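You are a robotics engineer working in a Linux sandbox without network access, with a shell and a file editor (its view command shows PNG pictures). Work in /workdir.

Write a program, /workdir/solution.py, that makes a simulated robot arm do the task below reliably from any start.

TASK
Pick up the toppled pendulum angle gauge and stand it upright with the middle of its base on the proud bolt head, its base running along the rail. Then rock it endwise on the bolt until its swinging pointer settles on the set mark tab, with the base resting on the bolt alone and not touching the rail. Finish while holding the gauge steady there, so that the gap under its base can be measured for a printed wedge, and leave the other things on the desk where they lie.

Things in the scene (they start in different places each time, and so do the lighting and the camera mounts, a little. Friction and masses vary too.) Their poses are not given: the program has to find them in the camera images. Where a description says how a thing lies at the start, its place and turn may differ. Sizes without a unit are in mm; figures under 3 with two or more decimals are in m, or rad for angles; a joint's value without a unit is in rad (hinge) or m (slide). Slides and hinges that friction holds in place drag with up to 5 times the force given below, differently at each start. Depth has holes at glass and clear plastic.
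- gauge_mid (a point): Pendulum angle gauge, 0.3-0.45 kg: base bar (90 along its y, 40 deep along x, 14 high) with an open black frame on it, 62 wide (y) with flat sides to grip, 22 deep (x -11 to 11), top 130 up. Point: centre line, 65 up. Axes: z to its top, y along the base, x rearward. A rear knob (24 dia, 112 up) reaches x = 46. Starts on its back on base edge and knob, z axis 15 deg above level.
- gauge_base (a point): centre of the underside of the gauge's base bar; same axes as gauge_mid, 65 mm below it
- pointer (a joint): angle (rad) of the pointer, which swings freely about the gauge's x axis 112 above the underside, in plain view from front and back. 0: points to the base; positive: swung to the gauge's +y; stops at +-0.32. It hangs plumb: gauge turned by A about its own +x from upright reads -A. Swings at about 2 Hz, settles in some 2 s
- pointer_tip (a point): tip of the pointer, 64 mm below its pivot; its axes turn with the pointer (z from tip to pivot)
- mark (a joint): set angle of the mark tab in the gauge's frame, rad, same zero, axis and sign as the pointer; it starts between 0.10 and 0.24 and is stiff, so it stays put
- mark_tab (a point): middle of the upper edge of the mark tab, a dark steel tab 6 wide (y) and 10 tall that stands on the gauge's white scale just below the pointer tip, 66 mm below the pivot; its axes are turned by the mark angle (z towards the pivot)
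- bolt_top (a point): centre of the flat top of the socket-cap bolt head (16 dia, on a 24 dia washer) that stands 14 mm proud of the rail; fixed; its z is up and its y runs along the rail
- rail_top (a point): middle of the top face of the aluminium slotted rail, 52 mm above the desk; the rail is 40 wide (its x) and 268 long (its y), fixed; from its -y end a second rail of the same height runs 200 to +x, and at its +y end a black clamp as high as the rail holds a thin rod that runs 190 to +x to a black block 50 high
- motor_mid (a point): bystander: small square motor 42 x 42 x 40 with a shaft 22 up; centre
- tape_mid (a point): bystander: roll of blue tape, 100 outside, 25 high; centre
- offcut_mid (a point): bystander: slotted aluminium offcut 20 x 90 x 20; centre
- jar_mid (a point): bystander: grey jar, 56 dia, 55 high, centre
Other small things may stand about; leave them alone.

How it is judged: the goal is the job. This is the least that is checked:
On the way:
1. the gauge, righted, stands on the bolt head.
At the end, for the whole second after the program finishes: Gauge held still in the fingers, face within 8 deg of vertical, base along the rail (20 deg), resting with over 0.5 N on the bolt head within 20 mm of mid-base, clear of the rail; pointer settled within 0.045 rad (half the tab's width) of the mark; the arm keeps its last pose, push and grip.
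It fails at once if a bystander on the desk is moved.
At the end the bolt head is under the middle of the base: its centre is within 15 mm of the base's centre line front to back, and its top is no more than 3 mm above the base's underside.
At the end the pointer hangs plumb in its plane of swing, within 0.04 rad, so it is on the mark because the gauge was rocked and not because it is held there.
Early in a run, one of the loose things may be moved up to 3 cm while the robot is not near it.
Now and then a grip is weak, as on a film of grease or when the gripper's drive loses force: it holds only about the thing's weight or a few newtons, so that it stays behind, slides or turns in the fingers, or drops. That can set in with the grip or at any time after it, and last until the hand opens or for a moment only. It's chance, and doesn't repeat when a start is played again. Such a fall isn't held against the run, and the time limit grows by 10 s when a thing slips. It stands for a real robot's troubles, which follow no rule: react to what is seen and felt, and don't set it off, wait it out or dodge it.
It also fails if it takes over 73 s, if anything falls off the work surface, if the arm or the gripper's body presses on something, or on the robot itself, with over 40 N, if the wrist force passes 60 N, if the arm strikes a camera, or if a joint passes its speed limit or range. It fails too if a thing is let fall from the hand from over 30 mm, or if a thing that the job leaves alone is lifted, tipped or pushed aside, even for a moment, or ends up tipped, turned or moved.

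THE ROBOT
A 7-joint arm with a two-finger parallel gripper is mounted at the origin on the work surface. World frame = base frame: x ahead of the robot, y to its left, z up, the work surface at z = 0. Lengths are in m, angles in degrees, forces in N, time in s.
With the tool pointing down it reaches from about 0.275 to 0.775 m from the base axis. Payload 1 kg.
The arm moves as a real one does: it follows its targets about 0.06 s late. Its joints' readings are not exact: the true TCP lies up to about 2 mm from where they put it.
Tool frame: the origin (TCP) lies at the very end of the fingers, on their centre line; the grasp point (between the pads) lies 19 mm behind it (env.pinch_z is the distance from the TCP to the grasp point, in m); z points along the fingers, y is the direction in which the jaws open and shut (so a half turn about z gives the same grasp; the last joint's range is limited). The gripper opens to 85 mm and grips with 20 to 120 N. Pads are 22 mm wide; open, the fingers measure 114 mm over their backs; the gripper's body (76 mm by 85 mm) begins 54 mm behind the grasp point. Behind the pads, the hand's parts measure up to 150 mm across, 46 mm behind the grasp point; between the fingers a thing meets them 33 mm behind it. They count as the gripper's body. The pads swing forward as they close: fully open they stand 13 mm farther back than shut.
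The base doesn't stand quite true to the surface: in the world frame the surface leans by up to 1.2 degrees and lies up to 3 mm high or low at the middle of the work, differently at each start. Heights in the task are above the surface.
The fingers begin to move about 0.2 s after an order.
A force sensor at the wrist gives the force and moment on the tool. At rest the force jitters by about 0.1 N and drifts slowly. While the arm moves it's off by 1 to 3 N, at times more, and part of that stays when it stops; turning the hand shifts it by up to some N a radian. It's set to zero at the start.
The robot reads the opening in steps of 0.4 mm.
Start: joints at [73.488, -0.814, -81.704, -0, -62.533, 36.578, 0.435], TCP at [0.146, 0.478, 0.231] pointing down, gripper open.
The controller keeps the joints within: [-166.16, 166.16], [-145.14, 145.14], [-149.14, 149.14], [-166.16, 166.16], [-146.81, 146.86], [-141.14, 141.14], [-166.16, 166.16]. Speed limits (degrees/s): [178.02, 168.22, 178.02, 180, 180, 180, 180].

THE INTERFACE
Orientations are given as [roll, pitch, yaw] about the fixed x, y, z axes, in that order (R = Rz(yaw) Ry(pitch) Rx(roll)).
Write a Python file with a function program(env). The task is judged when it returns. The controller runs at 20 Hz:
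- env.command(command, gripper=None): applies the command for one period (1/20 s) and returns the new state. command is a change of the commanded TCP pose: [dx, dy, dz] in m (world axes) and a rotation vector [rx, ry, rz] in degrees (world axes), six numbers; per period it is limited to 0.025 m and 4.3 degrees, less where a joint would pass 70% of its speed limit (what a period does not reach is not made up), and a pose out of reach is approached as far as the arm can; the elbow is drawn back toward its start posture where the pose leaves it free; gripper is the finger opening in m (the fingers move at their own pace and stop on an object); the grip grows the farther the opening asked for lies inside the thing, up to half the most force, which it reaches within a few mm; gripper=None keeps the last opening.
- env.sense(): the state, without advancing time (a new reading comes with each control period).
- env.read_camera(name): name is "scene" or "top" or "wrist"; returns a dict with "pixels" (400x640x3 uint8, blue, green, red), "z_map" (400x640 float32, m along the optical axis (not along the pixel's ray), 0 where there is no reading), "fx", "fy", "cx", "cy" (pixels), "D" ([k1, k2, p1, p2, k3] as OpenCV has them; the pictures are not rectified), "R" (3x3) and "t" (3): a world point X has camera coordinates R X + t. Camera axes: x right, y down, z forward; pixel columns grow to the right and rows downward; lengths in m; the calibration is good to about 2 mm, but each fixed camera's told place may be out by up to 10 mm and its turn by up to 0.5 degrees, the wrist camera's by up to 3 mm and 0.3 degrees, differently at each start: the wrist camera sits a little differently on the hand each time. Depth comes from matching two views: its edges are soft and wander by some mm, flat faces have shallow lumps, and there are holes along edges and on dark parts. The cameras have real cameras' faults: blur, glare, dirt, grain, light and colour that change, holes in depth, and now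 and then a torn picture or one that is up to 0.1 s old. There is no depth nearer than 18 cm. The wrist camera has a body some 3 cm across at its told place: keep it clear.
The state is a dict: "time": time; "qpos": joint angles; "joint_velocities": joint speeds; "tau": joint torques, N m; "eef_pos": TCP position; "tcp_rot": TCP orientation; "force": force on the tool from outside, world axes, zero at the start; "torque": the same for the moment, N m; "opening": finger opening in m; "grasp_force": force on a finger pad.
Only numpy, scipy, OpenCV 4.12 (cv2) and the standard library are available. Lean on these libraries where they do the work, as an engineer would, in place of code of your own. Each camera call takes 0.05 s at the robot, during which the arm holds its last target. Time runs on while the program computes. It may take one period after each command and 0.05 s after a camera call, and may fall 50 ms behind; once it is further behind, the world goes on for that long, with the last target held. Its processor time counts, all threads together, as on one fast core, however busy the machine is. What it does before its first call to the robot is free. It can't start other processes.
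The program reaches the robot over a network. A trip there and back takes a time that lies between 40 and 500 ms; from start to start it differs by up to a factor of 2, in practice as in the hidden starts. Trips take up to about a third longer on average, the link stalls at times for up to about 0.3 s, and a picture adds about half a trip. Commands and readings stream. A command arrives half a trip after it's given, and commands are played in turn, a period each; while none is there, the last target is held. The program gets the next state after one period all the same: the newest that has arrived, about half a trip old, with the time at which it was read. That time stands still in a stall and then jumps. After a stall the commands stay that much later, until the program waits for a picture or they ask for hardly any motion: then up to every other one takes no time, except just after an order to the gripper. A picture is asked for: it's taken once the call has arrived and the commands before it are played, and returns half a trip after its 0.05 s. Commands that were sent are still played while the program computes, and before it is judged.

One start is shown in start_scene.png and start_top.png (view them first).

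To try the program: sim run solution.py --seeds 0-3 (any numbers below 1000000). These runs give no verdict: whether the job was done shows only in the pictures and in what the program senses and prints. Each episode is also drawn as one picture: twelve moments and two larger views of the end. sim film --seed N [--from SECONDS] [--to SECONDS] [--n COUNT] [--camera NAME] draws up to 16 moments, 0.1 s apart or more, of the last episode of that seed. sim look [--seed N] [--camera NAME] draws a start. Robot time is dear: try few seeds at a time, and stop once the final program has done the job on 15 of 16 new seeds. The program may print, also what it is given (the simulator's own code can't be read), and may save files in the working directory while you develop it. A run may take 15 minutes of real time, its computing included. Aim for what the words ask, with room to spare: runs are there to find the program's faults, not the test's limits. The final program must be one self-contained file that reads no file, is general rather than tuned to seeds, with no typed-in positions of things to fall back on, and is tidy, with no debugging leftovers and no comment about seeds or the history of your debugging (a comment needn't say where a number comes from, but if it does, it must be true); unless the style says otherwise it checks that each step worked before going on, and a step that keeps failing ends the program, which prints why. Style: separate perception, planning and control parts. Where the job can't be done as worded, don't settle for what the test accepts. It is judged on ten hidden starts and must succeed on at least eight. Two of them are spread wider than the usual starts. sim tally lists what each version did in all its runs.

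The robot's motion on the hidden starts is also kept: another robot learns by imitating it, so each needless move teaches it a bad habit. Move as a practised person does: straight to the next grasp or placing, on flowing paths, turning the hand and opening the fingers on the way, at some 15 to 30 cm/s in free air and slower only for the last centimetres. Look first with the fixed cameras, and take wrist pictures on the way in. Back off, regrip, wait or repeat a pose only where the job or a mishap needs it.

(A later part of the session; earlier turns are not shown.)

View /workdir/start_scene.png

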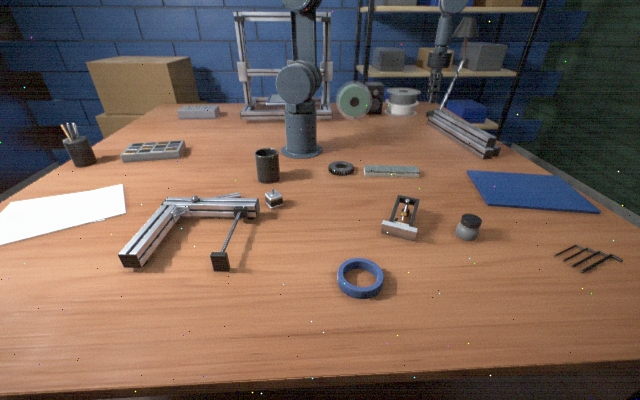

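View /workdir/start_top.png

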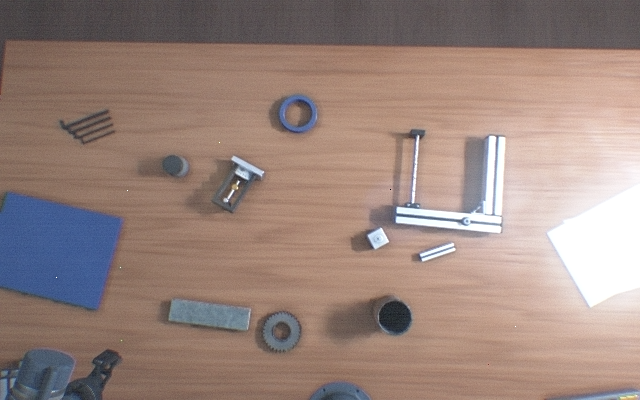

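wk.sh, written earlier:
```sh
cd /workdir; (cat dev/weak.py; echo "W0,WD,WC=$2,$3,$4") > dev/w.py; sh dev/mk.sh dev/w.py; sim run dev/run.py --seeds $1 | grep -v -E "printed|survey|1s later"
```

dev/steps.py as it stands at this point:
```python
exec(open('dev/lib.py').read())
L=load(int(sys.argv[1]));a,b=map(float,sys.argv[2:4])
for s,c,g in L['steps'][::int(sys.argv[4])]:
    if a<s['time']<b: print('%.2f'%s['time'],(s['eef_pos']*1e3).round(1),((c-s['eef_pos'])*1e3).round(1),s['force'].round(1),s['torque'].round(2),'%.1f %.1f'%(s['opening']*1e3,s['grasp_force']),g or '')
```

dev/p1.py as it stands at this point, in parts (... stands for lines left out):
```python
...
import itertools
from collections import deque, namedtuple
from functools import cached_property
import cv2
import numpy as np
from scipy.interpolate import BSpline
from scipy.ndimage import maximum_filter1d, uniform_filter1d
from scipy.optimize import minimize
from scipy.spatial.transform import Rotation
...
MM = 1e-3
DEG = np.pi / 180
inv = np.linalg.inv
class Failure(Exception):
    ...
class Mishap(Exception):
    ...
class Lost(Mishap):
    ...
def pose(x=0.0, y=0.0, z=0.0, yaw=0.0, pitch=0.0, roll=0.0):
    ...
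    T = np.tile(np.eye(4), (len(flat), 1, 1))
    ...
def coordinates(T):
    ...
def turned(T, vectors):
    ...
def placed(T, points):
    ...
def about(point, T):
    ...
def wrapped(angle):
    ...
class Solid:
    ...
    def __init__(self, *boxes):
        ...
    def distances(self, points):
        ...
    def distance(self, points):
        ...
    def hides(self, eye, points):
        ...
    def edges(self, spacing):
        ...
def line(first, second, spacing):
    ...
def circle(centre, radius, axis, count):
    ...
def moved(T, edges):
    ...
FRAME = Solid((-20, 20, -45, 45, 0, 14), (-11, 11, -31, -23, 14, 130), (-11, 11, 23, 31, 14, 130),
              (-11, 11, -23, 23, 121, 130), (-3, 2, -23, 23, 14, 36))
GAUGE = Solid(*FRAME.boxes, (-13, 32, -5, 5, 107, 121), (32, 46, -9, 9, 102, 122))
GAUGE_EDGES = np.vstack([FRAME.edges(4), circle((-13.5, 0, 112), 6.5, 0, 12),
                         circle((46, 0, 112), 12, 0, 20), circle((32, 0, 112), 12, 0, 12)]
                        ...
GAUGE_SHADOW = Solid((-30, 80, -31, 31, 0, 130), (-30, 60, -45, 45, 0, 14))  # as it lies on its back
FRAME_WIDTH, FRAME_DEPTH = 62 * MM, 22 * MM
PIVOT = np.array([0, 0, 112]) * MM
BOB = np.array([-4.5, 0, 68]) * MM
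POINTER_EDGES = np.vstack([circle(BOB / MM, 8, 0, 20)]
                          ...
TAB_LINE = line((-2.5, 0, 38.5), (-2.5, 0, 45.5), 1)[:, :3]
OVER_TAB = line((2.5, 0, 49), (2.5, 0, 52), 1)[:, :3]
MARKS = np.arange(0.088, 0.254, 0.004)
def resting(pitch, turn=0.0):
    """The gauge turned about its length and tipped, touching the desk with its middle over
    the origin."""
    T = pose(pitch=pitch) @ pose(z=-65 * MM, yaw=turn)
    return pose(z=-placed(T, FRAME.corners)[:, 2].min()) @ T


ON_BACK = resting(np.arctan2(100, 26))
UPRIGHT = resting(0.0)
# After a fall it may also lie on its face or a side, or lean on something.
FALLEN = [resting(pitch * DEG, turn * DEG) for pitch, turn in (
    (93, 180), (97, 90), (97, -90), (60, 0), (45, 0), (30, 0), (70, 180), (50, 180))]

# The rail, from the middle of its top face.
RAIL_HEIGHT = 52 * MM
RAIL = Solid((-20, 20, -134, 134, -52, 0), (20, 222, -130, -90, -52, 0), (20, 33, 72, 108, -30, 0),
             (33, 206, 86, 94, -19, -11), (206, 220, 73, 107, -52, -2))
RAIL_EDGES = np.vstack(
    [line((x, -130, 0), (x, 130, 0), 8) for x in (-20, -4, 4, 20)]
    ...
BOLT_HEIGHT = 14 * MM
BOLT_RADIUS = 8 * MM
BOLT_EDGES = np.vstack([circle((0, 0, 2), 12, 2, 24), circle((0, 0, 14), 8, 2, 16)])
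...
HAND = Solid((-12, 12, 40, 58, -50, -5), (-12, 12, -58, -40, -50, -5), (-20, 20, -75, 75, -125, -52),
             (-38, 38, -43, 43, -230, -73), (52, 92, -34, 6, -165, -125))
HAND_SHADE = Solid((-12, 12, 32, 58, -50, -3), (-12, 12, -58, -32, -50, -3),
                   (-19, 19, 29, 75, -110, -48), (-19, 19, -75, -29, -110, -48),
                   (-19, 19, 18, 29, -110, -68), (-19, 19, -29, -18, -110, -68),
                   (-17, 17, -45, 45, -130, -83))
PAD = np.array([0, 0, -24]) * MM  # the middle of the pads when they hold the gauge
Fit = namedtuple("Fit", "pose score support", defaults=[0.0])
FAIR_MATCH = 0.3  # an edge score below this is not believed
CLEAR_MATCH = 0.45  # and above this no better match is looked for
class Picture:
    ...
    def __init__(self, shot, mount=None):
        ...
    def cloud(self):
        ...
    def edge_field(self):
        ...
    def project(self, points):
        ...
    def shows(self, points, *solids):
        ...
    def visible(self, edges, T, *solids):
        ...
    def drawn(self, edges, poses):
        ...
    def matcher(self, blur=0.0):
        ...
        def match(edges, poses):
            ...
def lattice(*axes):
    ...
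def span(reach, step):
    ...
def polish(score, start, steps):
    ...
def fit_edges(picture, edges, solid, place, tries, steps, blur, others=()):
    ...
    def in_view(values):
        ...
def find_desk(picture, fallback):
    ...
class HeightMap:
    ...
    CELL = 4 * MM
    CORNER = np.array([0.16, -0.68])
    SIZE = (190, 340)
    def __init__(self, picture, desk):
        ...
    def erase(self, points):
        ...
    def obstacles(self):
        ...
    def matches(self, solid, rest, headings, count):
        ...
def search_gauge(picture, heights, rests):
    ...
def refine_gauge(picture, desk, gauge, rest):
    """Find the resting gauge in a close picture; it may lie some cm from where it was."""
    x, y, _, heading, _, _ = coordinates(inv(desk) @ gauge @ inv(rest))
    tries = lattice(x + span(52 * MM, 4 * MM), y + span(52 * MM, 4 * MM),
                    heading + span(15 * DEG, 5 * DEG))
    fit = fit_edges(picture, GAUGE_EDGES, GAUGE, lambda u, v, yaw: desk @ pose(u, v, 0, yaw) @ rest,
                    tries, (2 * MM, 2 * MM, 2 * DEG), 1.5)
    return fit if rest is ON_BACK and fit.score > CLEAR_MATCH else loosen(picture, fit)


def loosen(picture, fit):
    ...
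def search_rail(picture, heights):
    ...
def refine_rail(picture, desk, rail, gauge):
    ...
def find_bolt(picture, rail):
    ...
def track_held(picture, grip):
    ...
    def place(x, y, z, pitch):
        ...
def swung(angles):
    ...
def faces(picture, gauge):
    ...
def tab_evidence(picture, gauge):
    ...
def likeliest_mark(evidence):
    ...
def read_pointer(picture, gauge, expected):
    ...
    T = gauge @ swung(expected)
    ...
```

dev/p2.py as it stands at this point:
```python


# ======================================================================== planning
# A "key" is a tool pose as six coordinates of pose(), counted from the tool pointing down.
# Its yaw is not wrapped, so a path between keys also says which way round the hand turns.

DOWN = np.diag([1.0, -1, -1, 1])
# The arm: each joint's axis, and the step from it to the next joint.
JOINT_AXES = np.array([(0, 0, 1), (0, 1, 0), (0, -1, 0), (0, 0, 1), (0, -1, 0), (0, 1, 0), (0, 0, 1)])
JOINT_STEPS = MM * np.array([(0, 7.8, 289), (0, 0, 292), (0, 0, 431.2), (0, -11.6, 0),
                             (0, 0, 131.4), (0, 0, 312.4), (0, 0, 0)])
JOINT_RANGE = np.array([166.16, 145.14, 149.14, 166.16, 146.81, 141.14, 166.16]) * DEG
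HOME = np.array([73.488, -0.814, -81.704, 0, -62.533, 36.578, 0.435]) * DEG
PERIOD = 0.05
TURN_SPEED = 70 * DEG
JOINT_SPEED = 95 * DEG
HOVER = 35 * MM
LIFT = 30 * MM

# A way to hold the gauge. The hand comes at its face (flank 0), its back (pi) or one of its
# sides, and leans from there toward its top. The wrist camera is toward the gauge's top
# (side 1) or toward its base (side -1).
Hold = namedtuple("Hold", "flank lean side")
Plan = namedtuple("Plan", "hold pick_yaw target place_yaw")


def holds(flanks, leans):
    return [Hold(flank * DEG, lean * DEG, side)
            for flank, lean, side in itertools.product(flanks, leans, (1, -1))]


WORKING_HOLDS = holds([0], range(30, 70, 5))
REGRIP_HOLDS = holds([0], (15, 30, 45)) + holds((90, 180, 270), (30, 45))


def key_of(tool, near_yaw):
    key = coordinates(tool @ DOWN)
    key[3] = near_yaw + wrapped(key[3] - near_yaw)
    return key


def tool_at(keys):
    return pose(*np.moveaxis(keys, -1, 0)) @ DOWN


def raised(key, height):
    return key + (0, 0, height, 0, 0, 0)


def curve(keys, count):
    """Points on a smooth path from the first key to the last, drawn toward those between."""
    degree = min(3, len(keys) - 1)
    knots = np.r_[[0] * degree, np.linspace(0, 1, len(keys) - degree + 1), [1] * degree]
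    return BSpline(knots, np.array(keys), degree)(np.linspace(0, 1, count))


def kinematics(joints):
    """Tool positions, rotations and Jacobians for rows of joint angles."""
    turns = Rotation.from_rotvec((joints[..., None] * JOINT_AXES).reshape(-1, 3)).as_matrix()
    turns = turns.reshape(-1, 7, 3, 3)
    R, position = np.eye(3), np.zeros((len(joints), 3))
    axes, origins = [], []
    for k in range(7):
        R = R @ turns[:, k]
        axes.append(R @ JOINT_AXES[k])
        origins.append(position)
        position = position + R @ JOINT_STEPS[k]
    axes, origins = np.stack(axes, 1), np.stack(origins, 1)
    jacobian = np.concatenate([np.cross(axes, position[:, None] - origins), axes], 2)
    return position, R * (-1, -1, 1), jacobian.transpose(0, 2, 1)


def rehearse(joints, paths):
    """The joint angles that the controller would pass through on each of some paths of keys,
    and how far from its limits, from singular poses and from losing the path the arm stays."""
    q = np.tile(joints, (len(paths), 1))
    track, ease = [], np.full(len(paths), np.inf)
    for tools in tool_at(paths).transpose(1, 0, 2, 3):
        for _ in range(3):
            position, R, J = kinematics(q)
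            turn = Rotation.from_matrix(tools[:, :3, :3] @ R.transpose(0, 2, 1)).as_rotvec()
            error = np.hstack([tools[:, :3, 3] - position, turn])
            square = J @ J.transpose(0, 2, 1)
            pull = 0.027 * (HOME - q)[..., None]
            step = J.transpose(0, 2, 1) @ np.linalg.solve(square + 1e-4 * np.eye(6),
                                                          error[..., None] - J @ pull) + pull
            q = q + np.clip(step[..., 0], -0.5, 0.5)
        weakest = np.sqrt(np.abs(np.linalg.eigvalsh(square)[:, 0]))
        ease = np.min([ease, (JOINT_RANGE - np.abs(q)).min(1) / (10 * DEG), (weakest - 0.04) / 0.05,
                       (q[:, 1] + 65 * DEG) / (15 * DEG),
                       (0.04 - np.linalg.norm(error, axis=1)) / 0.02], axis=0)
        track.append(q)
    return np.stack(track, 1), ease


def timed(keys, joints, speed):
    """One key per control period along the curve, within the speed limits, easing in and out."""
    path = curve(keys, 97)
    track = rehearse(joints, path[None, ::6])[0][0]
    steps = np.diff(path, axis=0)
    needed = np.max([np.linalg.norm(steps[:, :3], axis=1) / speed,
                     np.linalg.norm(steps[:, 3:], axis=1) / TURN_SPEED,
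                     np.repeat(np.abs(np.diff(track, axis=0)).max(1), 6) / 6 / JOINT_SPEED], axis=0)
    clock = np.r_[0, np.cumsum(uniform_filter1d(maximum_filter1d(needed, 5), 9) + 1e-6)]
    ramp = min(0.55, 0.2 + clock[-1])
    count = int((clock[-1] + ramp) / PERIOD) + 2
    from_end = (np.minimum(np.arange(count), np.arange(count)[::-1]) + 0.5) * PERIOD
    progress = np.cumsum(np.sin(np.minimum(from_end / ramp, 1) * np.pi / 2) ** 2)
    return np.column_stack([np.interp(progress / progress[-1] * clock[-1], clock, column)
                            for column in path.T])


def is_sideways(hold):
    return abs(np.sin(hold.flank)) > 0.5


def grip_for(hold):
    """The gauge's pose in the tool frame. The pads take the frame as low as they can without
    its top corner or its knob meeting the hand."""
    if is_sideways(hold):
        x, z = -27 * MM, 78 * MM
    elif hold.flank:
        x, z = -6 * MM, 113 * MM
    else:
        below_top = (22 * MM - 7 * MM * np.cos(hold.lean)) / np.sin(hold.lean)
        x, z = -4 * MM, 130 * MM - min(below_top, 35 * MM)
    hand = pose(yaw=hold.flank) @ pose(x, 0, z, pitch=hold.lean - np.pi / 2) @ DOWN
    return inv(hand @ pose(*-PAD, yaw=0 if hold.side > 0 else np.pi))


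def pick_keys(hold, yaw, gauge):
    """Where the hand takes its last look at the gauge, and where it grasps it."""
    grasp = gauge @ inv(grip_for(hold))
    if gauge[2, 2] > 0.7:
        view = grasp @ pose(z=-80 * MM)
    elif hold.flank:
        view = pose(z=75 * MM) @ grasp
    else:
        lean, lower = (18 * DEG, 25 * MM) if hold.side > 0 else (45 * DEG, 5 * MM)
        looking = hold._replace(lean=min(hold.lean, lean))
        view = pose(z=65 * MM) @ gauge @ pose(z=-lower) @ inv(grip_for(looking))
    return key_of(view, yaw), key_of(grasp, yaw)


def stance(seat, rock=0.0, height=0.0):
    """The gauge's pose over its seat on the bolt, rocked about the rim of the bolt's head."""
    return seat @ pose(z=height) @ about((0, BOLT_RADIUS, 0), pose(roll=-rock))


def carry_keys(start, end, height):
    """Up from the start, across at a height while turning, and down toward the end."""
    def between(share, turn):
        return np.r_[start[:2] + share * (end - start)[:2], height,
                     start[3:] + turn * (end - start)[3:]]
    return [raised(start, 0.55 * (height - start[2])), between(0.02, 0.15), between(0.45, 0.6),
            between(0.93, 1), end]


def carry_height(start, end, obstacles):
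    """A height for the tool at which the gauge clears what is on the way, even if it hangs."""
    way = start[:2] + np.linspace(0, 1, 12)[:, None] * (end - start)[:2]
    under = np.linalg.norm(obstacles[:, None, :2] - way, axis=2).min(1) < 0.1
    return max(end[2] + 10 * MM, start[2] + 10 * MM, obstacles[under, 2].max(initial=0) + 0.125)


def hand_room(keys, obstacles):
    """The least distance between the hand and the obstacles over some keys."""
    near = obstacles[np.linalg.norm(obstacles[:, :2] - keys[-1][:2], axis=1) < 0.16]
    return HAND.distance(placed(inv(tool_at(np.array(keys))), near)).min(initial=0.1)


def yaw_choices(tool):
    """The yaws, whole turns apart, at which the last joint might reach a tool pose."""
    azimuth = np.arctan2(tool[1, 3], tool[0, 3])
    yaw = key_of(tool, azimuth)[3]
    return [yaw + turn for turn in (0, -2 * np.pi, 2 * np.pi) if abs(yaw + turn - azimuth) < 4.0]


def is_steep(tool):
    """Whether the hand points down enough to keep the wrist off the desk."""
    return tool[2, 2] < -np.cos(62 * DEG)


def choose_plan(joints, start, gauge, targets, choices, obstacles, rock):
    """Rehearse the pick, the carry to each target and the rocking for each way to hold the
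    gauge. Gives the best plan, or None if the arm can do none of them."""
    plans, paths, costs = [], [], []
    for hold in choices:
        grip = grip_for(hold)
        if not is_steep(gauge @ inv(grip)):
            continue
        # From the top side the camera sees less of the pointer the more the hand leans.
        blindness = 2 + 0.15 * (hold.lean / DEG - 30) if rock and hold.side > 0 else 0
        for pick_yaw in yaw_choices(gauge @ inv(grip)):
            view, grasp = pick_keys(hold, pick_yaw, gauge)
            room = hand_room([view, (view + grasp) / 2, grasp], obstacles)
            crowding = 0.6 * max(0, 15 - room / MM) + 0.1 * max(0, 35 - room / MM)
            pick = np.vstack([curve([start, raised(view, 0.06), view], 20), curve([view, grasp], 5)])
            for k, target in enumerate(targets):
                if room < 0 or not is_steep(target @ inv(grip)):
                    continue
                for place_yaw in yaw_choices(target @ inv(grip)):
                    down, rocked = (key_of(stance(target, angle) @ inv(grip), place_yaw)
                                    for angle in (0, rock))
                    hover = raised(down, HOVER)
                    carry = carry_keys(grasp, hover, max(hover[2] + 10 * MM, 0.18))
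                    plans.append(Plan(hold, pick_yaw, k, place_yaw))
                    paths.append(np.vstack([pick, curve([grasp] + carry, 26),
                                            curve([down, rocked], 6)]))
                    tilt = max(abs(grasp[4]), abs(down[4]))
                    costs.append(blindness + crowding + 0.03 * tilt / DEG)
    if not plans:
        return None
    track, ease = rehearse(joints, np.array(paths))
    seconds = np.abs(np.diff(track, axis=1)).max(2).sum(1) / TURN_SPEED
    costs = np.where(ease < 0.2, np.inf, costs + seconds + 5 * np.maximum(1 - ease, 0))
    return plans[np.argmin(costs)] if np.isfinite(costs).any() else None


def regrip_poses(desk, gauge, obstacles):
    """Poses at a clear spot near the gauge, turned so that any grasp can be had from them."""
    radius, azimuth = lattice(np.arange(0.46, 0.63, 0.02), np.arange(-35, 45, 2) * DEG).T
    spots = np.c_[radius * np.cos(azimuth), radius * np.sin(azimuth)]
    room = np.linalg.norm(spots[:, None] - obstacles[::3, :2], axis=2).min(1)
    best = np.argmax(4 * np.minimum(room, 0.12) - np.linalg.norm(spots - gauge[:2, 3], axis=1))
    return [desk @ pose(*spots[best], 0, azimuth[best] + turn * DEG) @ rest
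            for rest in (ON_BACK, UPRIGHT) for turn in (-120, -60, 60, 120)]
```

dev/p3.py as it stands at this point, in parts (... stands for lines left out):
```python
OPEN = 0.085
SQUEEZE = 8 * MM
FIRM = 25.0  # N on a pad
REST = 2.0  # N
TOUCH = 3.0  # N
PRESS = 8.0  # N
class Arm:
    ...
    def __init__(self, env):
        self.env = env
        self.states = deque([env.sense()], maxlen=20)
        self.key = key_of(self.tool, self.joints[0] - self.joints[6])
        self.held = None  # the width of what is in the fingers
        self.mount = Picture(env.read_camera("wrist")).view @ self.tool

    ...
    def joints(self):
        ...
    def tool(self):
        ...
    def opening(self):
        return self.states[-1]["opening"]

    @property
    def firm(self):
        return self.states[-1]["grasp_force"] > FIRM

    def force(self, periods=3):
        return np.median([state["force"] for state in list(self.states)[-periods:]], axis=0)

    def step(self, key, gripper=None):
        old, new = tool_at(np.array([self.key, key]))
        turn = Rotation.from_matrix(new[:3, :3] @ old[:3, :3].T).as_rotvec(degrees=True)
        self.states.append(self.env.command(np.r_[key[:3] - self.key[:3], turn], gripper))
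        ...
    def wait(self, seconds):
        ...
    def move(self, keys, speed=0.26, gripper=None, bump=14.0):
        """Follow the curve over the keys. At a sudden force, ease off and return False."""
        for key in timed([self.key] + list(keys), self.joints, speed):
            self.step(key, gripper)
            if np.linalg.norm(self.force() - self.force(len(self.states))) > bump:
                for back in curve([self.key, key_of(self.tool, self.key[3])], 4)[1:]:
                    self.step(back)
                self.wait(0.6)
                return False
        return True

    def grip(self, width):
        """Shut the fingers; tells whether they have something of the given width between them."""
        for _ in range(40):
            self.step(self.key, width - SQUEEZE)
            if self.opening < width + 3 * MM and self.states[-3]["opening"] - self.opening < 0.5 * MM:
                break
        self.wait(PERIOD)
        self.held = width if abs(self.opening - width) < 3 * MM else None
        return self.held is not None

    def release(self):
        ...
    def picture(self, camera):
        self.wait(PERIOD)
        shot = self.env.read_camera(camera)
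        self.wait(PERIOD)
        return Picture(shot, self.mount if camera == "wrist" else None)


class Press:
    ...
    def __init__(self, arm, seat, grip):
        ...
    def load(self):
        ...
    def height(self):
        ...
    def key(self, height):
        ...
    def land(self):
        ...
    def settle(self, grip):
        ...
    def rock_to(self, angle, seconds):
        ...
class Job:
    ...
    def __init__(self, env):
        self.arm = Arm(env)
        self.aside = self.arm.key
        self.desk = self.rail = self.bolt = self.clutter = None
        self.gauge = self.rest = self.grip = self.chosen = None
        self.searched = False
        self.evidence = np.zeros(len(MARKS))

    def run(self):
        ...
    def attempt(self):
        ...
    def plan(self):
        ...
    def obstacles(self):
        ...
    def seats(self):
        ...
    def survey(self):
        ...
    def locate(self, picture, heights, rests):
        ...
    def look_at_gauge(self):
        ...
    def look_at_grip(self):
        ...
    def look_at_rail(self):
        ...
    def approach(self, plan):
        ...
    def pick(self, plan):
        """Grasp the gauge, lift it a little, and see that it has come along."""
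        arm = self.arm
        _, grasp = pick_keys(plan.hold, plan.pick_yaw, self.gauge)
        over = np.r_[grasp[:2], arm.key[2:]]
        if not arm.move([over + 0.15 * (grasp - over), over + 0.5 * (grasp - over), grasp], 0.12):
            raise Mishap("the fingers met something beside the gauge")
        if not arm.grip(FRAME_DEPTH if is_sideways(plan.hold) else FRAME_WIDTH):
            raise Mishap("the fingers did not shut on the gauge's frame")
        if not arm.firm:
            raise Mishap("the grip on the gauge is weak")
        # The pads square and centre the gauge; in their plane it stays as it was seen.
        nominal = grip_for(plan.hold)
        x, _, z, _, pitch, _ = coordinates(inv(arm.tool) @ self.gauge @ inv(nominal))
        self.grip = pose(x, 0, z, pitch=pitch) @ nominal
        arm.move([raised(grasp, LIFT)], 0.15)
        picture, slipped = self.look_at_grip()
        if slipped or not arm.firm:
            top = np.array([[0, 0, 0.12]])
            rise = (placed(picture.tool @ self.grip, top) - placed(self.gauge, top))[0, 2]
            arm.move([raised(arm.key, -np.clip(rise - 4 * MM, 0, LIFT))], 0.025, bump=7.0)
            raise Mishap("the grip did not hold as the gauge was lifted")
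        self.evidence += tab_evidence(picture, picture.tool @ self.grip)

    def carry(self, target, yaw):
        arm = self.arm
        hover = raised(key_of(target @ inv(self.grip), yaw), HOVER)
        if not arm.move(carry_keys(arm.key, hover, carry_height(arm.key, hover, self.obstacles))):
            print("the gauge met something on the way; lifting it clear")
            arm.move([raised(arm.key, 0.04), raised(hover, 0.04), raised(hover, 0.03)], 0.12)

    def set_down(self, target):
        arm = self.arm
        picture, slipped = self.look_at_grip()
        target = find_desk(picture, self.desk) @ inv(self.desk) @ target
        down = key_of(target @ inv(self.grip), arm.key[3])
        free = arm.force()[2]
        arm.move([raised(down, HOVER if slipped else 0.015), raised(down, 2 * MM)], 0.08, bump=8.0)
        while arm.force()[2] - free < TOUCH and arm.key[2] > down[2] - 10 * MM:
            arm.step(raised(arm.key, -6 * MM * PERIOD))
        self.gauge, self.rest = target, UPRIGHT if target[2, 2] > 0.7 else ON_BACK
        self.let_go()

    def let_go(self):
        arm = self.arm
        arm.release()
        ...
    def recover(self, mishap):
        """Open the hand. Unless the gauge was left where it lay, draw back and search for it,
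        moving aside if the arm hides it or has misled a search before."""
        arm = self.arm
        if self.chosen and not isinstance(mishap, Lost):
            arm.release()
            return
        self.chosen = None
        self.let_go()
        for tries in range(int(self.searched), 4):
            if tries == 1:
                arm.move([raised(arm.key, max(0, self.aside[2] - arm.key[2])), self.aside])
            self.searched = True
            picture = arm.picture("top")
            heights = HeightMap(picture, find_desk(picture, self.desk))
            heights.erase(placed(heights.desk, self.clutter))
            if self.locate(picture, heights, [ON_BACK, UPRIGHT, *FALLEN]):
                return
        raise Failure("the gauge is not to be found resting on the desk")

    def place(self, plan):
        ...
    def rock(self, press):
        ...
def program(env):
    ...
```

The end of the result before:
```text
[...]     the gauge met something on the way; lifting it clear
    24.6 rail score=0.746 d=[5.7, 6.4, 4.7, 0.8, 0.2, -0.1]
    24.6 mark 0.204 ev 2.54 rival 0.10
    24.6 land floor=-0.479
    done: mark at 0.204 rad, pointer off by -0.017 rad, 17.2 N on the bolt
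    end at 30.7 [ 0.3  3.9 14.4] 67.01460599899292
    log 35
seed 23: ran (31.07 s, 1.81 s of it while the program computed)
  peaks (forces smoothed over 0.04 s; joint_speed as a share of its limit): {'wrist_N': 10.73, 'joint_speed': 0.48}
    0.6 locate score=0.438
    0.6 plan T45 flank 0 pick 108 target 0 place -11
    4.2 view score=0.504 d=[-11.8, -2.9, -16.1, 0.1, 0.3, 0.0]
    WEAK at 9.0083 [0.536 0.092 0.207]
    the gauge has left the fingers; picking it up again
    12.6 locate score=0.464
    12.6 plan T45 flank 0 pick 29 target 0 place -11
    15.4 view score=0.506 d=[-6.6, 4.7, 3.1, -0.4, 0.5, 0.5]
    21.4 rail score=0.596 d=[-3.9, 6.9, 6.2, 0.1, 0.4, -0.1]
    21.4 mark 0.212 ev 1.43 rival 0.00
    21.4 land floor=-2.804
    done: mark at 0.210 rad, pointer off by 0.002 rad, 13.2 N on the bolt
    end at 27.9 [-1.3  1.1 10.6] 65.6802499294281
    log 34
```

```bash
cd /workdir; python3 - <<'E'
exec(open('dev/lib.py').read())
o=[]
for k,idx in((33,None),(36,None)):
  L=load(k);c=0
  for i,kind,n in L['notes']:
    if kind in('locate','view') and i>3 and c<3:
        c+=1;p=pic(L,i);g=n['gauge'];u,v=p.project(placed(g,np.array([[0,0,.065]])))[0].astype(int);s=4 if kind=='locate' else 2
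        o.append(cv2.getRectSubPix(draw(p,[(GAUGE_EDGES,g,[(GAUGE,g)])],s),(600,600),(float(u*s),float(v*s))))
cv2.imwrite('dev/o.png',np.vstack([np.hstack(o[:3]),np.hstack(o[3:])]))
E
python3 dev/steps.py 33 24 27 2; python3 dev/steps.py 35 19 24.5 2
```

View /workdir/dev/o.png

```text
24.08 [ 474.  -133.9  137.4] [  1.4  14.9 -34.9] [-0.3 -2.2  1.1] [-0.5   0.09 -0.05] 84.8 0.0 
24.18 [ 475.6 -131.7  134.2] [ -0.1  13.8 -42.3] [-0.1 -2.4  2.2] [-0.5   0.07 -0.07] 84.8 0.0 
24.23 [ 475.6 -129.6  131.3] [  0.1  12.4 -50.2] [-0.6 -2.2  1.4] [-0.5   0.07 -0.06] 84.8 0.0 
24.38 [ 474.5 -120.3  116. ] [  1.2   3.4 -45.6] [-0.8 -2.2  1.4] [-0.52  0.08 -0.05] 84.8 0.0 
24.43 [ 474.9 -117.9  108.9] [  0.8   1.1 -49.1] [-0.  -1.9  0.9] [-0.54  0.07 -0.06] 84.8 0.0 
24.57 [ 474.5 -114.1   91. ] [  1.2  -2.6 -40.1] [-0.7 -2.4  1.3] [-0.57  0.08 -0.06] 84.8 0.0 
24.65 [ 473.9 -112.8   82.5] [  1.9  -3.9 -37.7] [-0.9 -1.8  0.4] [-0.57  0.09 -0.06] 84.8 0.0 
24.77 [ 474.  -112.4   69.2] [  1.7  -4.3 -27.6] [-1.4 -2.   1.5] [-0.57  0.09 -0.06] 84.8 0.0 
24.87 [ 474.1 -112.3   59.5] [  1.6  -4.4 -18.9] [-0.3 -2.6  0.9] [-0.58  0.09 -0.06] 84.8 0.0 
24.98 [ 474.  -112.2   49.1] [ 1.8 -4.5 -8.5] [-1.2 -2.9  1.4] [-0.61  0.1  -0.07] 84.8 0.0 0.013999999999999999
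25.08 [ 473.7 -112.    43.4] [ 2.  -4.8 -2.7] [-1.5 -8.  20.8] [ 1.06 -0.28 -0.12] 84.8 0.0 0.013999999999999999
25.15 [ 474.2 -111.9   44. ] [ 1.6 -4.8 -3.3] [-2.7  0.7 23.6] [ 1.93 -0.17  0.19] 84.8 0.0 0.013999999999999999
25.27 [ 474.6 -112.1   44.3] [ 1.1 -4.7 -3.6] [-3.5  0.9 26.8] [ 2.22 -0.14  0.28] 84.8 0.0 0.013999999999999999
25.37 [ 474.6 -112.    44.3] [ 1.2 -4.7 -3.7] [-3.5 -0.1 23.2] [ 1.82 -0.09  0.26] 84.8 0.0 0.013999999999999999
25.48 [ 474.5 -111.9   44.4] [ 1.3 -4.8 -3.8] [-3.1 -0.9 20. ] [ 1.43 -0.07  0.21] 84.8 0.0 0.013999999999999999
25.58 [ 474.6 -112.1   44.4] [ 1.1 -4.7 -3.7] [-3.3  0.2 18.4] [ 1.31 -0.02  0.23] 72.7 0.0 0.013999999999999999
25.67 [ 474.6 -112.1   44.4] [ 1.1 -4.6 -3.7] [-3.2 -0.6 18.9] [ 1.35 -0.02  0.24] 61.0 0.0 0.013999999999999999
25.77 [ 474.6 -112.1   44.4] [ 1.1 -4.6 -3.8] [-3.2 -0.7 19.1] [ 1.36 -0.02  0.23] 46.1 0.0 0.013999999999999999
19.12 [607.4  77.6  39.3] [ 1.8  0.1 15. ] [ 0.7 -0.4 -2.5] [ 0.33 -0.44  0.05] 61.0 65.7 
19.67 [609.8  78.4  55.4] [-0.6 -0.6 -1.1] [ 1.4  0.4 -4.1] [ 0.36 -0.49  0.06] 61.0 65.7 
19.79 [609.8  78.4  55.4] [-0.3 -0.4 -0.7] [ 1.5  0.2 -4.4] [ 0.36 -0.5   0.06] 61.0 65.7 
19.87 [609.8  78.2  55.4] [ 0.   0.2 -0. ] [ 1.7  0.2 -4. ] [ 0.36 -0.5   0.06] 61.0 65.7 
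19.98 [609.6  78.1  55.5] [ 0.2  0.3 -0.1] [ 1.4  0.4 -4.5] [ 0.36 -0.5   0.05] 61.0 65.7 
20.04 [609.5  78.1  55.5] [ 0.3  0.3 -0.1] [ 1.3  0.2 -4.4] [ 0.36 -0.5   0.05] 61.0 65.7 
20.18 [609.8  78.5  56.5] [ 0.  -0.1 -1.1] [ 1.1  0.3 -4.2] [ 0.37 -0.5   0.04] 61.0 65.7 
20.27 [610.1  78.7  56.8] [-0.3 -0.3 -1.4] [ 1.3  0.3 -4. ] [ 0.36 -0.51  0.05] 61.0 65.7 
20.38 [610.1  78.7  56.8] [-0.3 -0.3 -1.4] [ 1.5  0.3 -4. ] [ 0.36 -0.5   0.05] 61.0 65.7 
20.48 [610.1  78.6  56.8] [-0.3 -0.2 -1.4] [ 1.4  0.4 -3.8] [ 0.36 -0.51  0.05] 61.0 65.7 
20.58 [610.1  78.7  56.8] [-0.3 -0.3 -1.2] [ 1.5  0.2 -4.2] [ 0.36 -0.5   0.05] 61.0 65.7 
20.68 [610.1  78.7  56.8] [-0.3 -0.5  0.4] [ 1.5  0.4 -4.3] [ 0.36 -0.5   0.05] 61.0 65.7 
20.71 [610.1  78.7  56.8] [-0.5 -1.9  4.3] [ 1.6  0.3 -4.3] [ 0.35 -0.5   0.05] 61.0 65.7 
20.88 [610.   78.7  56.9] [-0.6 -6.  10.2] [ 1.3  0.2 -4.4] [ 0.36 -0.5   0.05] 61.0 65.7 
20.98 [609.9  78.6  56.9] [ -1.  -12.7  17.2] [ 1.5  0.1 -4.1] [ 0.36 -0.51  0.05] 61.0 65.7 
21.07 [609.1  78.4  57.5] [ -0.9 -20.8  23.5] [ 1.  -0.1 -6.4] [ 0.4  -0.51  0.04] 61.0 65.7 
21.18 [610.2  76.5  63.8] [ -2.7 -27.7  23.8] [ 2.5  0.6 -4.7] [ 0.39 -0.52  0.04] 61.0 65.7 
21.25 [611.1  73.1  69.7] [ -4.3 -33.4  24.2] [ 1.6  1.1 -4.6] [ 0.41 -0.52  0.04] 61.0 65.6 
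21.38 [609.8  62.8  79.5] [ -3.7 -32.6  20.6] [ 2.   0.3 -3.6] [ 0.28 -0.42  0.05] 61.0 65.6 
21.47 [609.   54.3  86.1] [ -3.6 -33.8  19.8] [ 1.9 -0.5 -4. ] [ 0.25 -0.39  0.05] 61.0 65.6 
21.57 [608.2  45.1  92.8] [ -3.6 -34.3  19. ] [ 1.5  0.1 -4.2] [ 0.23 -0.34  0.05] 61.0 65.7 
21.66 [607.5  36.5  98.6] [ -3.7 -35.7  18.9] [ 1.1 -0.9 -4.5] [ 0.18 -0.31  0.05] 61.0 65.7 
21.73 [606.9  29.3 103.2] [ -3.8 -38.5  19.9] [ 2.5  0.2 -3.4] [ 0.15 -0.28  0.06] 61.0 65.7 
21.88 [605.6  14.7 112. ] [ -3.3 -34.1  16.6] [ 2.1 -0.2 -3.2] [ 0.1  -0.2   0.05] 61.0 65.7 
21.94 [605.1   8.9 115.4] [ -3.6 -38.5  18.7] [ 2.7  0.4 -4.4] [ 0.08 -0.16  0.05] 61.0 65.7 
22.07 [603.9  -4.4 122.9] [ -3.2 -35.5  16.6] [ 0.8  0.9 -3.4] [ 0.03 -0.09  0.05] 61.0 65.7 
22.18 [603.  -15.4 128.9] [ -3.1 -35.   15.9] [ 0.6  0.4 -3.7] [ 0.   -0.02  0.05] 61.0 65.7 
22.28 [602.1 -25.6 134.4] [ -3.  -35.2  15.7] [ 1.2  0.6 -3.8] [-0.03  0.04  0.05] 61.0 65.7 
22.34 [601.6 -31.6 137.5] [ -3.3 -39.8  17.8] [ 1.5 -0.1 -3.3] [-0.05  0.07  0.05] 61.0 65.7 
22.48 [600.3 -46.2 145.1] [ -2.8 -35.6  15.3] [ 1.5  0.3 -3.5] [-0.09  0.17  0.05] 61.0 65.7 
22.57 [599.5 -55.8 149.9] [ -2.8 -36.6  15.5] [ 1.6  0.6 -2.9] [-0.1   0.22  0.05] 61.0 65.7 
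22.68 [598.5 -67.1 155.4] [ -2.6 -35.8  14.9] [ 2.5  0.1 -4.4] [-0.12  0.29  0.06] 61.0 65.7 
22.78 [597.4 -77.4 160.5] [ -2.3 -35.9  14.7] [ 1.8 -0.5 -3.7] [-0.14  0.36  0.05] 61.0 65.7 
22.84 [596.7 -83.4 163.3] [ -2.4 -40.4  16.7] [ 1.7 -0.7 -3. ] [-0.15  0.4   0.04] 61.0 65.7 
22.84 [596.7 -83.4 163.3] [ -3.2 -50.9  21.4] [ 1.7 -0.7 -3. ] [-0.15  0.4   0.04] 61.0 65.7 
23.08 [ 593.4 -107.6  174.4] [ -0.7 -37.1  14.9] [ 2.2 -0.1 -3.6] [-0.17  0.56  0.06] 61.0 65.7 
23.18 [ 591.8 -114.5  176.3] [  0.1 -40.6  17.4] [ 0.7  0.9 -4.8] [-0.15  0.78  0.09] 61.0 65.7 
23.28 [ 594.1 -122.3  182.2] [ -3.  -43.1  15.9] [ 2.7  0.5 -2.8] [-0.13  0.53  0.05] 61.0 65.7 
23.39 [ 592.4 -133.9  186.6] [ -2.1 -41.9  15.7] [ 1.7 -0.7 -2.9] [-0.19  0.74  0.04] 61.0 65.8 
23.48 [ 591.4 -143.4  190.5] [ -1.9 -42.5  15.9] [ 1.7 -0.5 -3.4] [-0.19  0.78  0.05] 61.0 65.8 
23.57 [ 590.9 -152.   194.5] [ -2.2 -43.9  15.7] [ 1.5 -0.  -3.2] [-0.18  0.82  0.04] 61.0 65.8 
23.68 [ 590.3 -163.1  199.4] [ -2.3 -41.9  13.9] [ 1.7 -0.3 -2.8] [-0.18  0.87  0.04] 61.0 65.8 
23.77 [ 589.8 -172.4  203.3] [ -2.2 -39.2  11.8] [ 1.3 -0.1 -3.2] [-0.17  0.93  0.05] 61.0 65.8 
23.88 [ 589.1 -184.2  208.2] [ -1.8 -31.    7.4] [ 1.5  0.3 -2. ] [-0.16  0.98  0.04] 61.0 65.8 
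23.98 [ 588.5 -193.3  211.7] [ -1.3 -22.6   3.5] [ 1.9  0.  -1.7] [-0.15  1.02  0.03] 61.0 65.8 
24.05 [ 588.  -200.2  213.9] [ -0.8 -15.7   1.2] [ 1.6 -0.9 -2.7] [-0.14  1.05  0.02] 61.0 65.9
```

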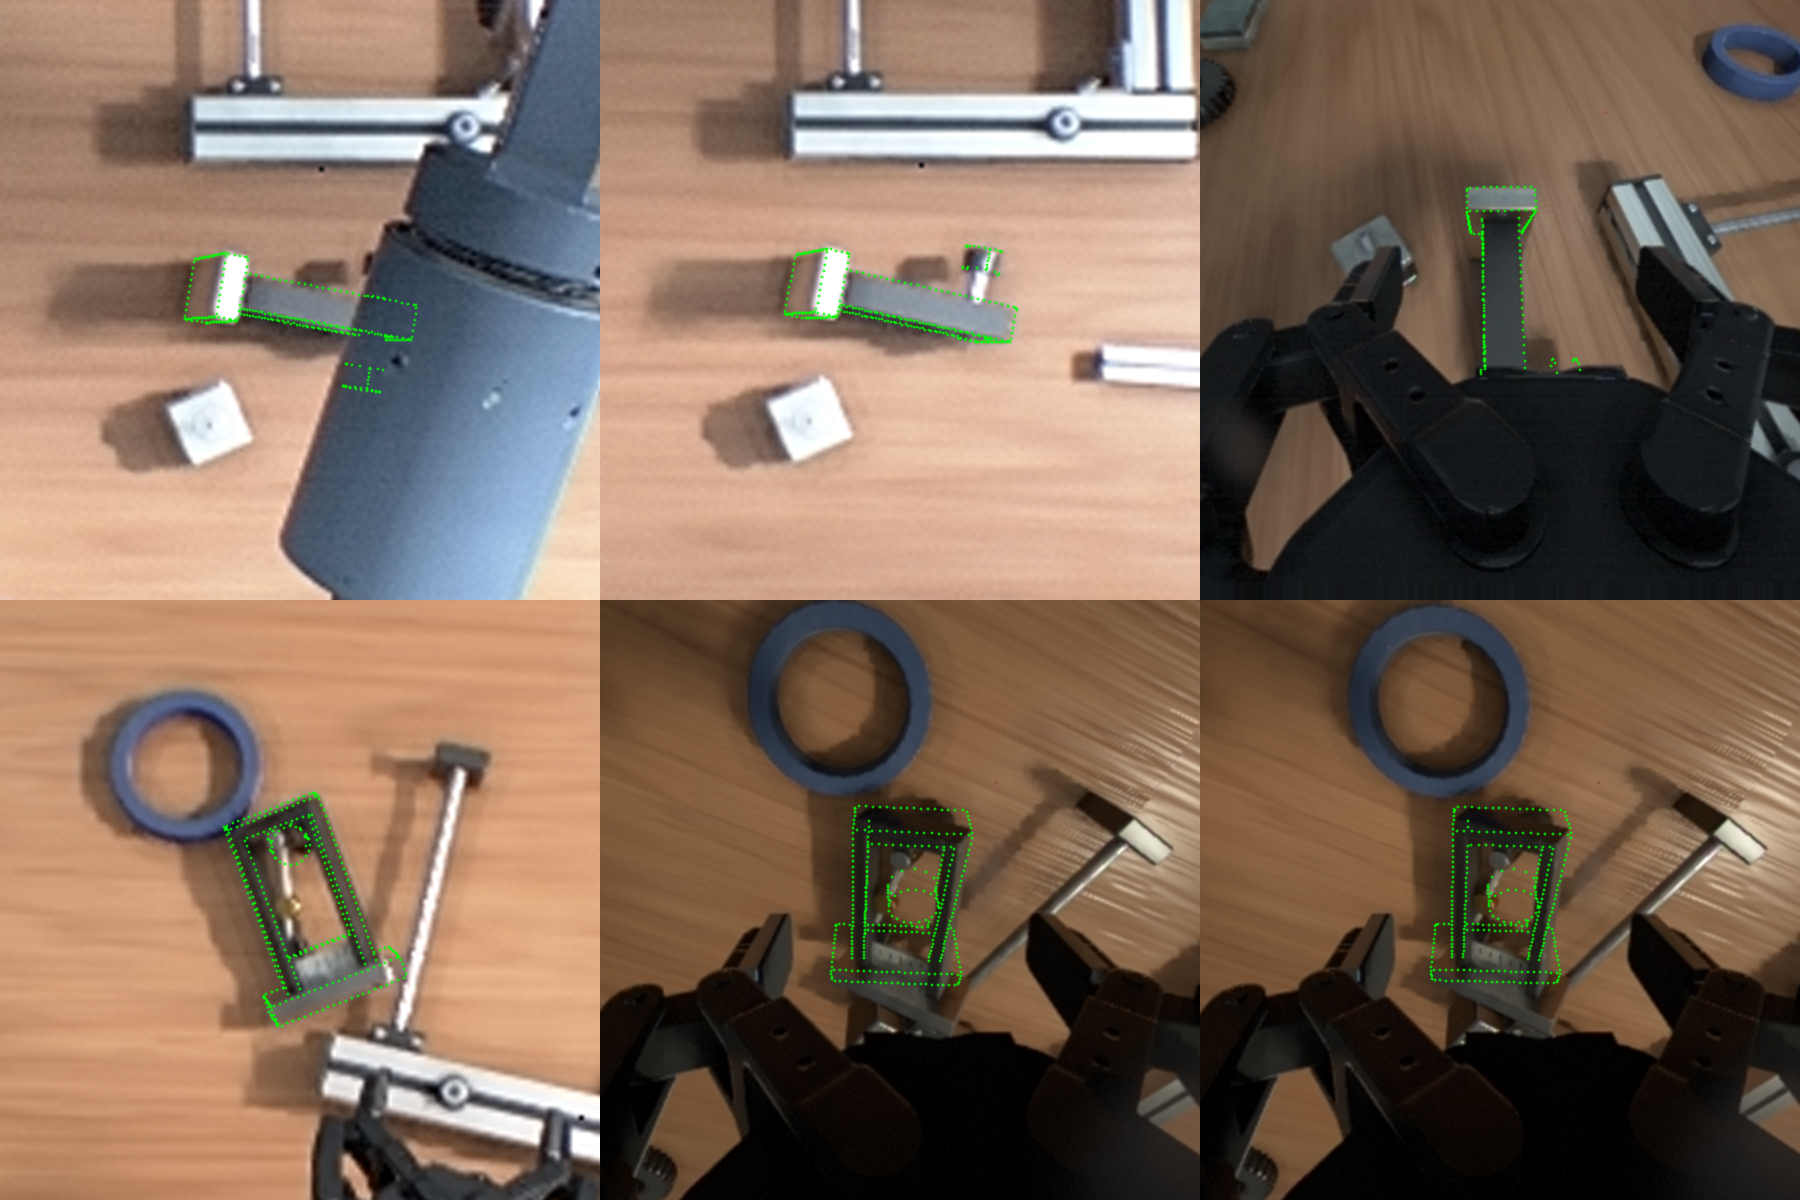

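```bash
cd /workdir; python3 dev/steps.py 35 18.2 19.9 1
```

```text
18.27 [609.6  78.1  25. ] [-0.4 -0.3 -0.8] [ 2.4  4.1 21.4] [-0.03  0.48 -0.02] 61.0 51.3 0.054
18.32 [609.7  78.1  25.1] [-0.5 -0.4 -0.8] [ 1.9  1.7 10.2] [-0.06  0.28 -0.05] 61.0 65.2 0.054
18.33 [609.8  78.1  25.1] [-0.5 -0.4 -0.8] [ 2.3  1.6 10.6] [-0.05  0.28 -0.06] 61.0 65.2 0.054
18.38 [609.8  78.1  25.1] [-0.5 -0.3 -0.8] [ 2.2  1.6 10.4] [-0.09  0.28 -0.05] 61.0 65.2 
18.48 [609.8  78.1  25.1] [-0.5 -0.3 -0.8] [ 1.9  1.3 10.4] [-0.08  0.28 -0.05] 61.0 65.2 
18.53 [609.7  78.1  25.1] [-0.5 -0.4 -0.3] [ 2.   1.3 10.4] [-0.09  0.28 -0.06] 61.0 65.2 
18.57 [609.8  78.1  25.1] [-0.5 -0.3  0.8] [ 2.1  1.1 10.4] [-0.09  0.27 -0.05] 61.0 65.2 
18.62 [609.8  78.1  25.1] [-0.5 -0.4  2.8] [ 1.9  1.3 10.7] [-0.09  0.28 -0.05] 61.0 65.2 
18.68 [609.7  78.1  25.1] [-0.5 -0.4  5.8] [ 1.9  1.  10.4] [-0.09  0.27 -0.06] 61.0 65.2 
18.71 [609.8  78.1  25.1] [-0.5 -0.4  9.6] [ 2.1  1.3 10.6] [-0.08  0.28 -0.05] 61.0 65.2 
18.76 [609.8  78.1  25.1] [-0.5 -0.4 14.2] [ 2.2  1.5 10.5] [-0.09  0.28 -0.06] 61.0 65.2 
18.82 [609.8  78.1  25.1] [-0.5 -0.4 18.7] [ 2.1  1.2 10.4] [-0.08  0.28 -0.05] 61.0 65.2 
18.86 [609.7  78.1  25.1] [-0.5 -0.4 22.6] [ 1.8  1.4 10.5] [-0.08  0.28 -0.06] 61.0 65.2 
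18.90 [609.7  78.1  25.2] [-0.5 -0.4 25.5] [2.9 0.9 5.8] [-0.01 -0.06  0.03] 61.0 64.8 
18.90 [609.7  78.1  25.2] [-0.5 -0.4 27.5] [2.9 0.9 5.8] [-0.01 -0.06  0.03] 61.0 64.8 
18.90 [609.7  78.1  25.2] [-0.5 -0.4 28.7] [2.9 0.9 5.8] [-0.01 -0.06  0.03] 61.0 64.8 
19.07 [605.7  77.2  33.8] [ 3.6  0.5 20.5] [-0.6 -0.6 -4.6] [ 0.34 -0.38  0.03] 61.0 65.7 
19.12 [607.4  77.6  39.3] [ 1.8  0.1 15. ] [ 0.7 -0.4 -2.5] [ 0.33 -0.44  0.05] 61.0 65.7 
19.18 [609.3  78.   42.1] [-0.1 -0.3 12.2] [ 2.   0.  -2.9] [ 0.34 -0.53  0.06] 61.0 65.7 
19.67 [609.8  78.4  55.4] [-0.6 -0.6 -1.1] [ 1.4  0.4 -4.1] [ 0.36 -0.49  0.06] 61.0 65.7 
19.71 [609.8  78.4  55.4] [-0.5 -0.7 -1.1] [ 1.5  0.2 -4.2] [ 0.36 -0.49  0.05] 61.0 65.7 
19.79 [609.8  78.4  55.4] [-0.3 -0.4 -0.7] [ 1.5  0.2 -4.4] [ 0.36 -0.5   0.06] 61.0 65.7 
19.82 [609.7  78.4  55.4] [-0.1 -0.2 -0.4] [ 1.5  0.3 -4.4] [ 0.38 -0.5   0.05] 61.0 65.7 
19.87 [609.8  78.2  55.4] [ 0.   0.2 -0. ] [ 1.7  0.2 -4. ] [ 0.36 -0.5   0.06] 61.0 65.7
```

```bash
cd /workdir; python3 - <<'E'
def rep(a,b):
    global s
    assert a in s,a
    s=s.replace(a,b)
s=open('dev/p1.py').read()
rep("(93, 180), (97, 90), (97, -90), (60, 0), (45, 0), (30, 0), (70, 180), (50, 180))]","(93, 180), (97, 90), (97, -90), (60, 0), (45, 0), (30, 0), (70, 180), (50, 180),\n    (85, 30), (85, -30))]")
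rep("return fit if rest is ON_BACK and fit.score > CLEAR_MATCH else loosen(picture, fit)","return fit if fit.score > CLEAR_MATCH else loosen(picture, fit)")
open('dev/p1.py','w').write(s)
s=open('dev/p2.py').read()
rep("x, z = -27 * MM, 78 * MM","x, z = -29 * MM, 85 * MM")
rep("        view = pose(z=75 * MM) @ grasp\n","        view = pose(z=75 * MM) @ gauge @ inv(grip_for(hold._replace(lean=20 * DEG)))\n")
open('dev/p2.py','w').write(s)
s=open('dev/p3.py').read()
rep('''        for key in timed([self.key] + list(keys), self.joints, speed):
            self.step(key, gripper)
            if np.linalg.norm(self.force() - self.force(len(self.states))) > bump:''','''        felt = deque([self.force()] * 20, maxlen=20)
        for key in timed([self.key] + list(keys), self.joints, speed):
            self.step(key, gripper)
            felt.append(self.force())
            if np.linalg.norm(felt[-1] - np.median(felt, axis=0)) > bump:''')
rep('''    def force(self, periods=3):
        return np.median([state["force"] for state in list(self.states)[-periods:]], axis=0)''','''    def force(self):
        return np.median([state["force"] for state in self.states], axis=0)''')
rep("deque([env.sense()], maxlen=20)","deque([env.sense()], maxlen=3)")
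rep("self.states[-3][","self.states[0][")
rep("arm.move([raised(grasp, LIFT)], 0.15)","arm.move([raised(grasp, LIFT)], 0.15, bump=30.0)")
a=s.index('        if not arm.move(carry_keys');b=s.index('    def set_down')
s=s[:a]+'''        for extra in (0, 0.04):
            if arm.move(carry_keys(arm.key, hover, carry_height(arm.key, hover, self.obstacles) + extra)):
                return
            print("the gauge met something on the way; lifting it clear")
            hover = raised(hover, 0.03)
        raise Failure("the way to the bolt is blocked")

'''+s[b:]
rep('''        return Picture(shot, self.mount if camera == "wrist" else None)''','''        if camera != "wrist":
            return Picture(shot)
        picture = Picture(shot, self.mount)
        # Motion that the controller cut short is not made up, so count on from where the hand is.
        actual = key_of(picture.tool, self.key[3])
        if np.linalg.norm((actual - self.key)[:3]) > 12 * MM or np.abs(actual - self.key)[3:].max() > 4 * DEG:
            self.key = actual
        return picture''')
rep('''        self.let_go()
        for tries in range(int(self.searched), 4):''','''        self.let_go()
        self.searches += 1
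        if self.searches > 3:
            raise Failure(f"{mishap}, after three searches for it")
        for tries in range(min(self.searches - 1, 1), 4):''')
rep("            self.searched = True\n","")
rep("self.searched = False","self.searches = 0")
open('dev/p3.py','w').write(s)
E
sh dev/wk.sh 20-23 64 999 0.0630 | grep -v "held score\|rock mark" | cut -c1-150
```

```text
seed 20: ran (23.76 s, 0.6 s of it while the program computed)
  peaks (forces smoothed over 0.04 s; joint_speed as a share of its limit): {'wrist_N': 21.32, 'joint_speed': 0.37}
    0.6 locate score=0.504
    0.6 plan B65 flank 0 pick 106 target 1 place 0
    4.5 view score=0.519 d=[11.2, -4.8, 13.8, -0.0, 0.2, -0.1]
    the grip on the gauge is weak; picking it up again
    8.4 view score=0.487 d=[0.2, 1.0, 0.5, -0.1, 0.0, 0.3]
    14.9 rail score=0.700 d=[1.6, 6.0, -10.2, -0.2, 0.3, 0.4]
    14.9 mark 0.168 ev 2.39 rival 0.16
    14.9 land floor=-2.080
    done: mark at 0.169 rad, pointer off by -0.001 rad, 19.8 N on the bolt
    end at 20.6 [ 5.6 -5.  15.9] 70.27876138687134
    log 37
seed 21: ran (30.62 s, 1.88 s of it while the program computed)
  peaks (forces smoothed over 0.04 s; joint_speed as a share of its limit): {'wrist_N': 22.72, 'joint_speed': 0.49}
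    0.5 locate score=0.497
    0.5 plan T40 flank 0 pick 28 target 0 place -11
    4.1 view score=0.534 d=[2.6, -4.3, -13.9, -0.4, 0.7, -0.1]
    WEAK at 8.8333 [0.593 0.11  0.218]
    the gauge has left the fingers; picking it up again
    12.6 locate score=0.437
    12.6 plan B50 flank 0 pick -68 target 1 place -11
    16.1 view score=0.528 d=[3.3, 13.5, -7.6, 0.6, 0.4, 0.4]
    21.9 rail score=0.713 d=[-5.5, -10.3, -5.7, 0.4, 0.5, -0.7]
    21.9 mark 0.212 ev 3.43 rival 0.08
    21.9 land floor=-1.275
    done: mark at 0.209 rad, pointer off by 0.000 rad, 10.5 N on the bolt
    end at 27.6 [-2.1 -1.7  6.7] 67.76606440544128
    log 40
seed 22: ran (31.95 s, 1.88 s of it while the program computed)
  peaks (forces smoothed over 0.04 s; joint_speed as a share of its limit): {'wrist_N': 15.85, 'joint_speed': 0.38}
    0.7 locate score=0.469
    0.7 plan B50 flank 0 pick -91 target 0 place -175
    5.0 view score=0.479 d=[-4.6, -3.3, 1.5, 0.2, 0.4, 0.0]
    WEAK at 9.825 [0.555 0.184 0.203]
    the gauge has left the fingers; picking it up again
    13.4 locate score=0.464
    13.4 plan B50 flank 0 pick -132 target 0 place -175
    16.9 view score=0.456 d=[-3.9, -1.4, 5.0, 0.1, 0.5, -0.0]
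    23.1 rail score=0.793 d=[4.4, 6.1, 4.2, 0.5, 0.4, -0.0]
    23.1 mark 0.200 ev 2.76 rival 0.00
    23.1 land floor=-0.688
    done: mark at 0.201 rad, pointer off by -0.005 rad, 18.0 N on the bolt
    end at 28.8 [-1.   4.6 13.5] 68.0466628074646
    log 39
seed 23: ran (31.09 s, 1.87 s of it while the program computed)
  peaks (forces smoothed over 0.04 s; joint_speed as a share of its limit): {'wrist_N': 14.0, 'joint_speed': 0.43}
    0.6 locate score=0.438
    0.6 plan T45 flank 0 pick 108 target 0 place -11
    4.3 view score=0.506 d=[-11.8, -2.9, -16.1, 0.1, 0.3, -0.0]
    WEAK at 9.0 [0.536 0.092 0.207]
    the gauge has left the fingers; picking it up again
    12.6 locate score=0.428
    12.6 plan T45 flank 0 pick 37 target 0 place -11
    15.8 view score=0.485 d=[-6.5, 4.7, 3.7, -0.3, 0.5, 0.6]
    21.7 rail score=0.600 d=[-3.5, 7.4, 6.2, -0.1, 0.4, -0.1]
    21.7 mark 0.208 ev 1.43 rival 0.00
    21.7 land floor=-2.754
    done: mark at 0.209 rad, pointer off by 0.003 rad, 14.2 N on the bolt
    end at 27.9 [ 0.8  2.2 12.5] 66.81576132774353
    log 38
```

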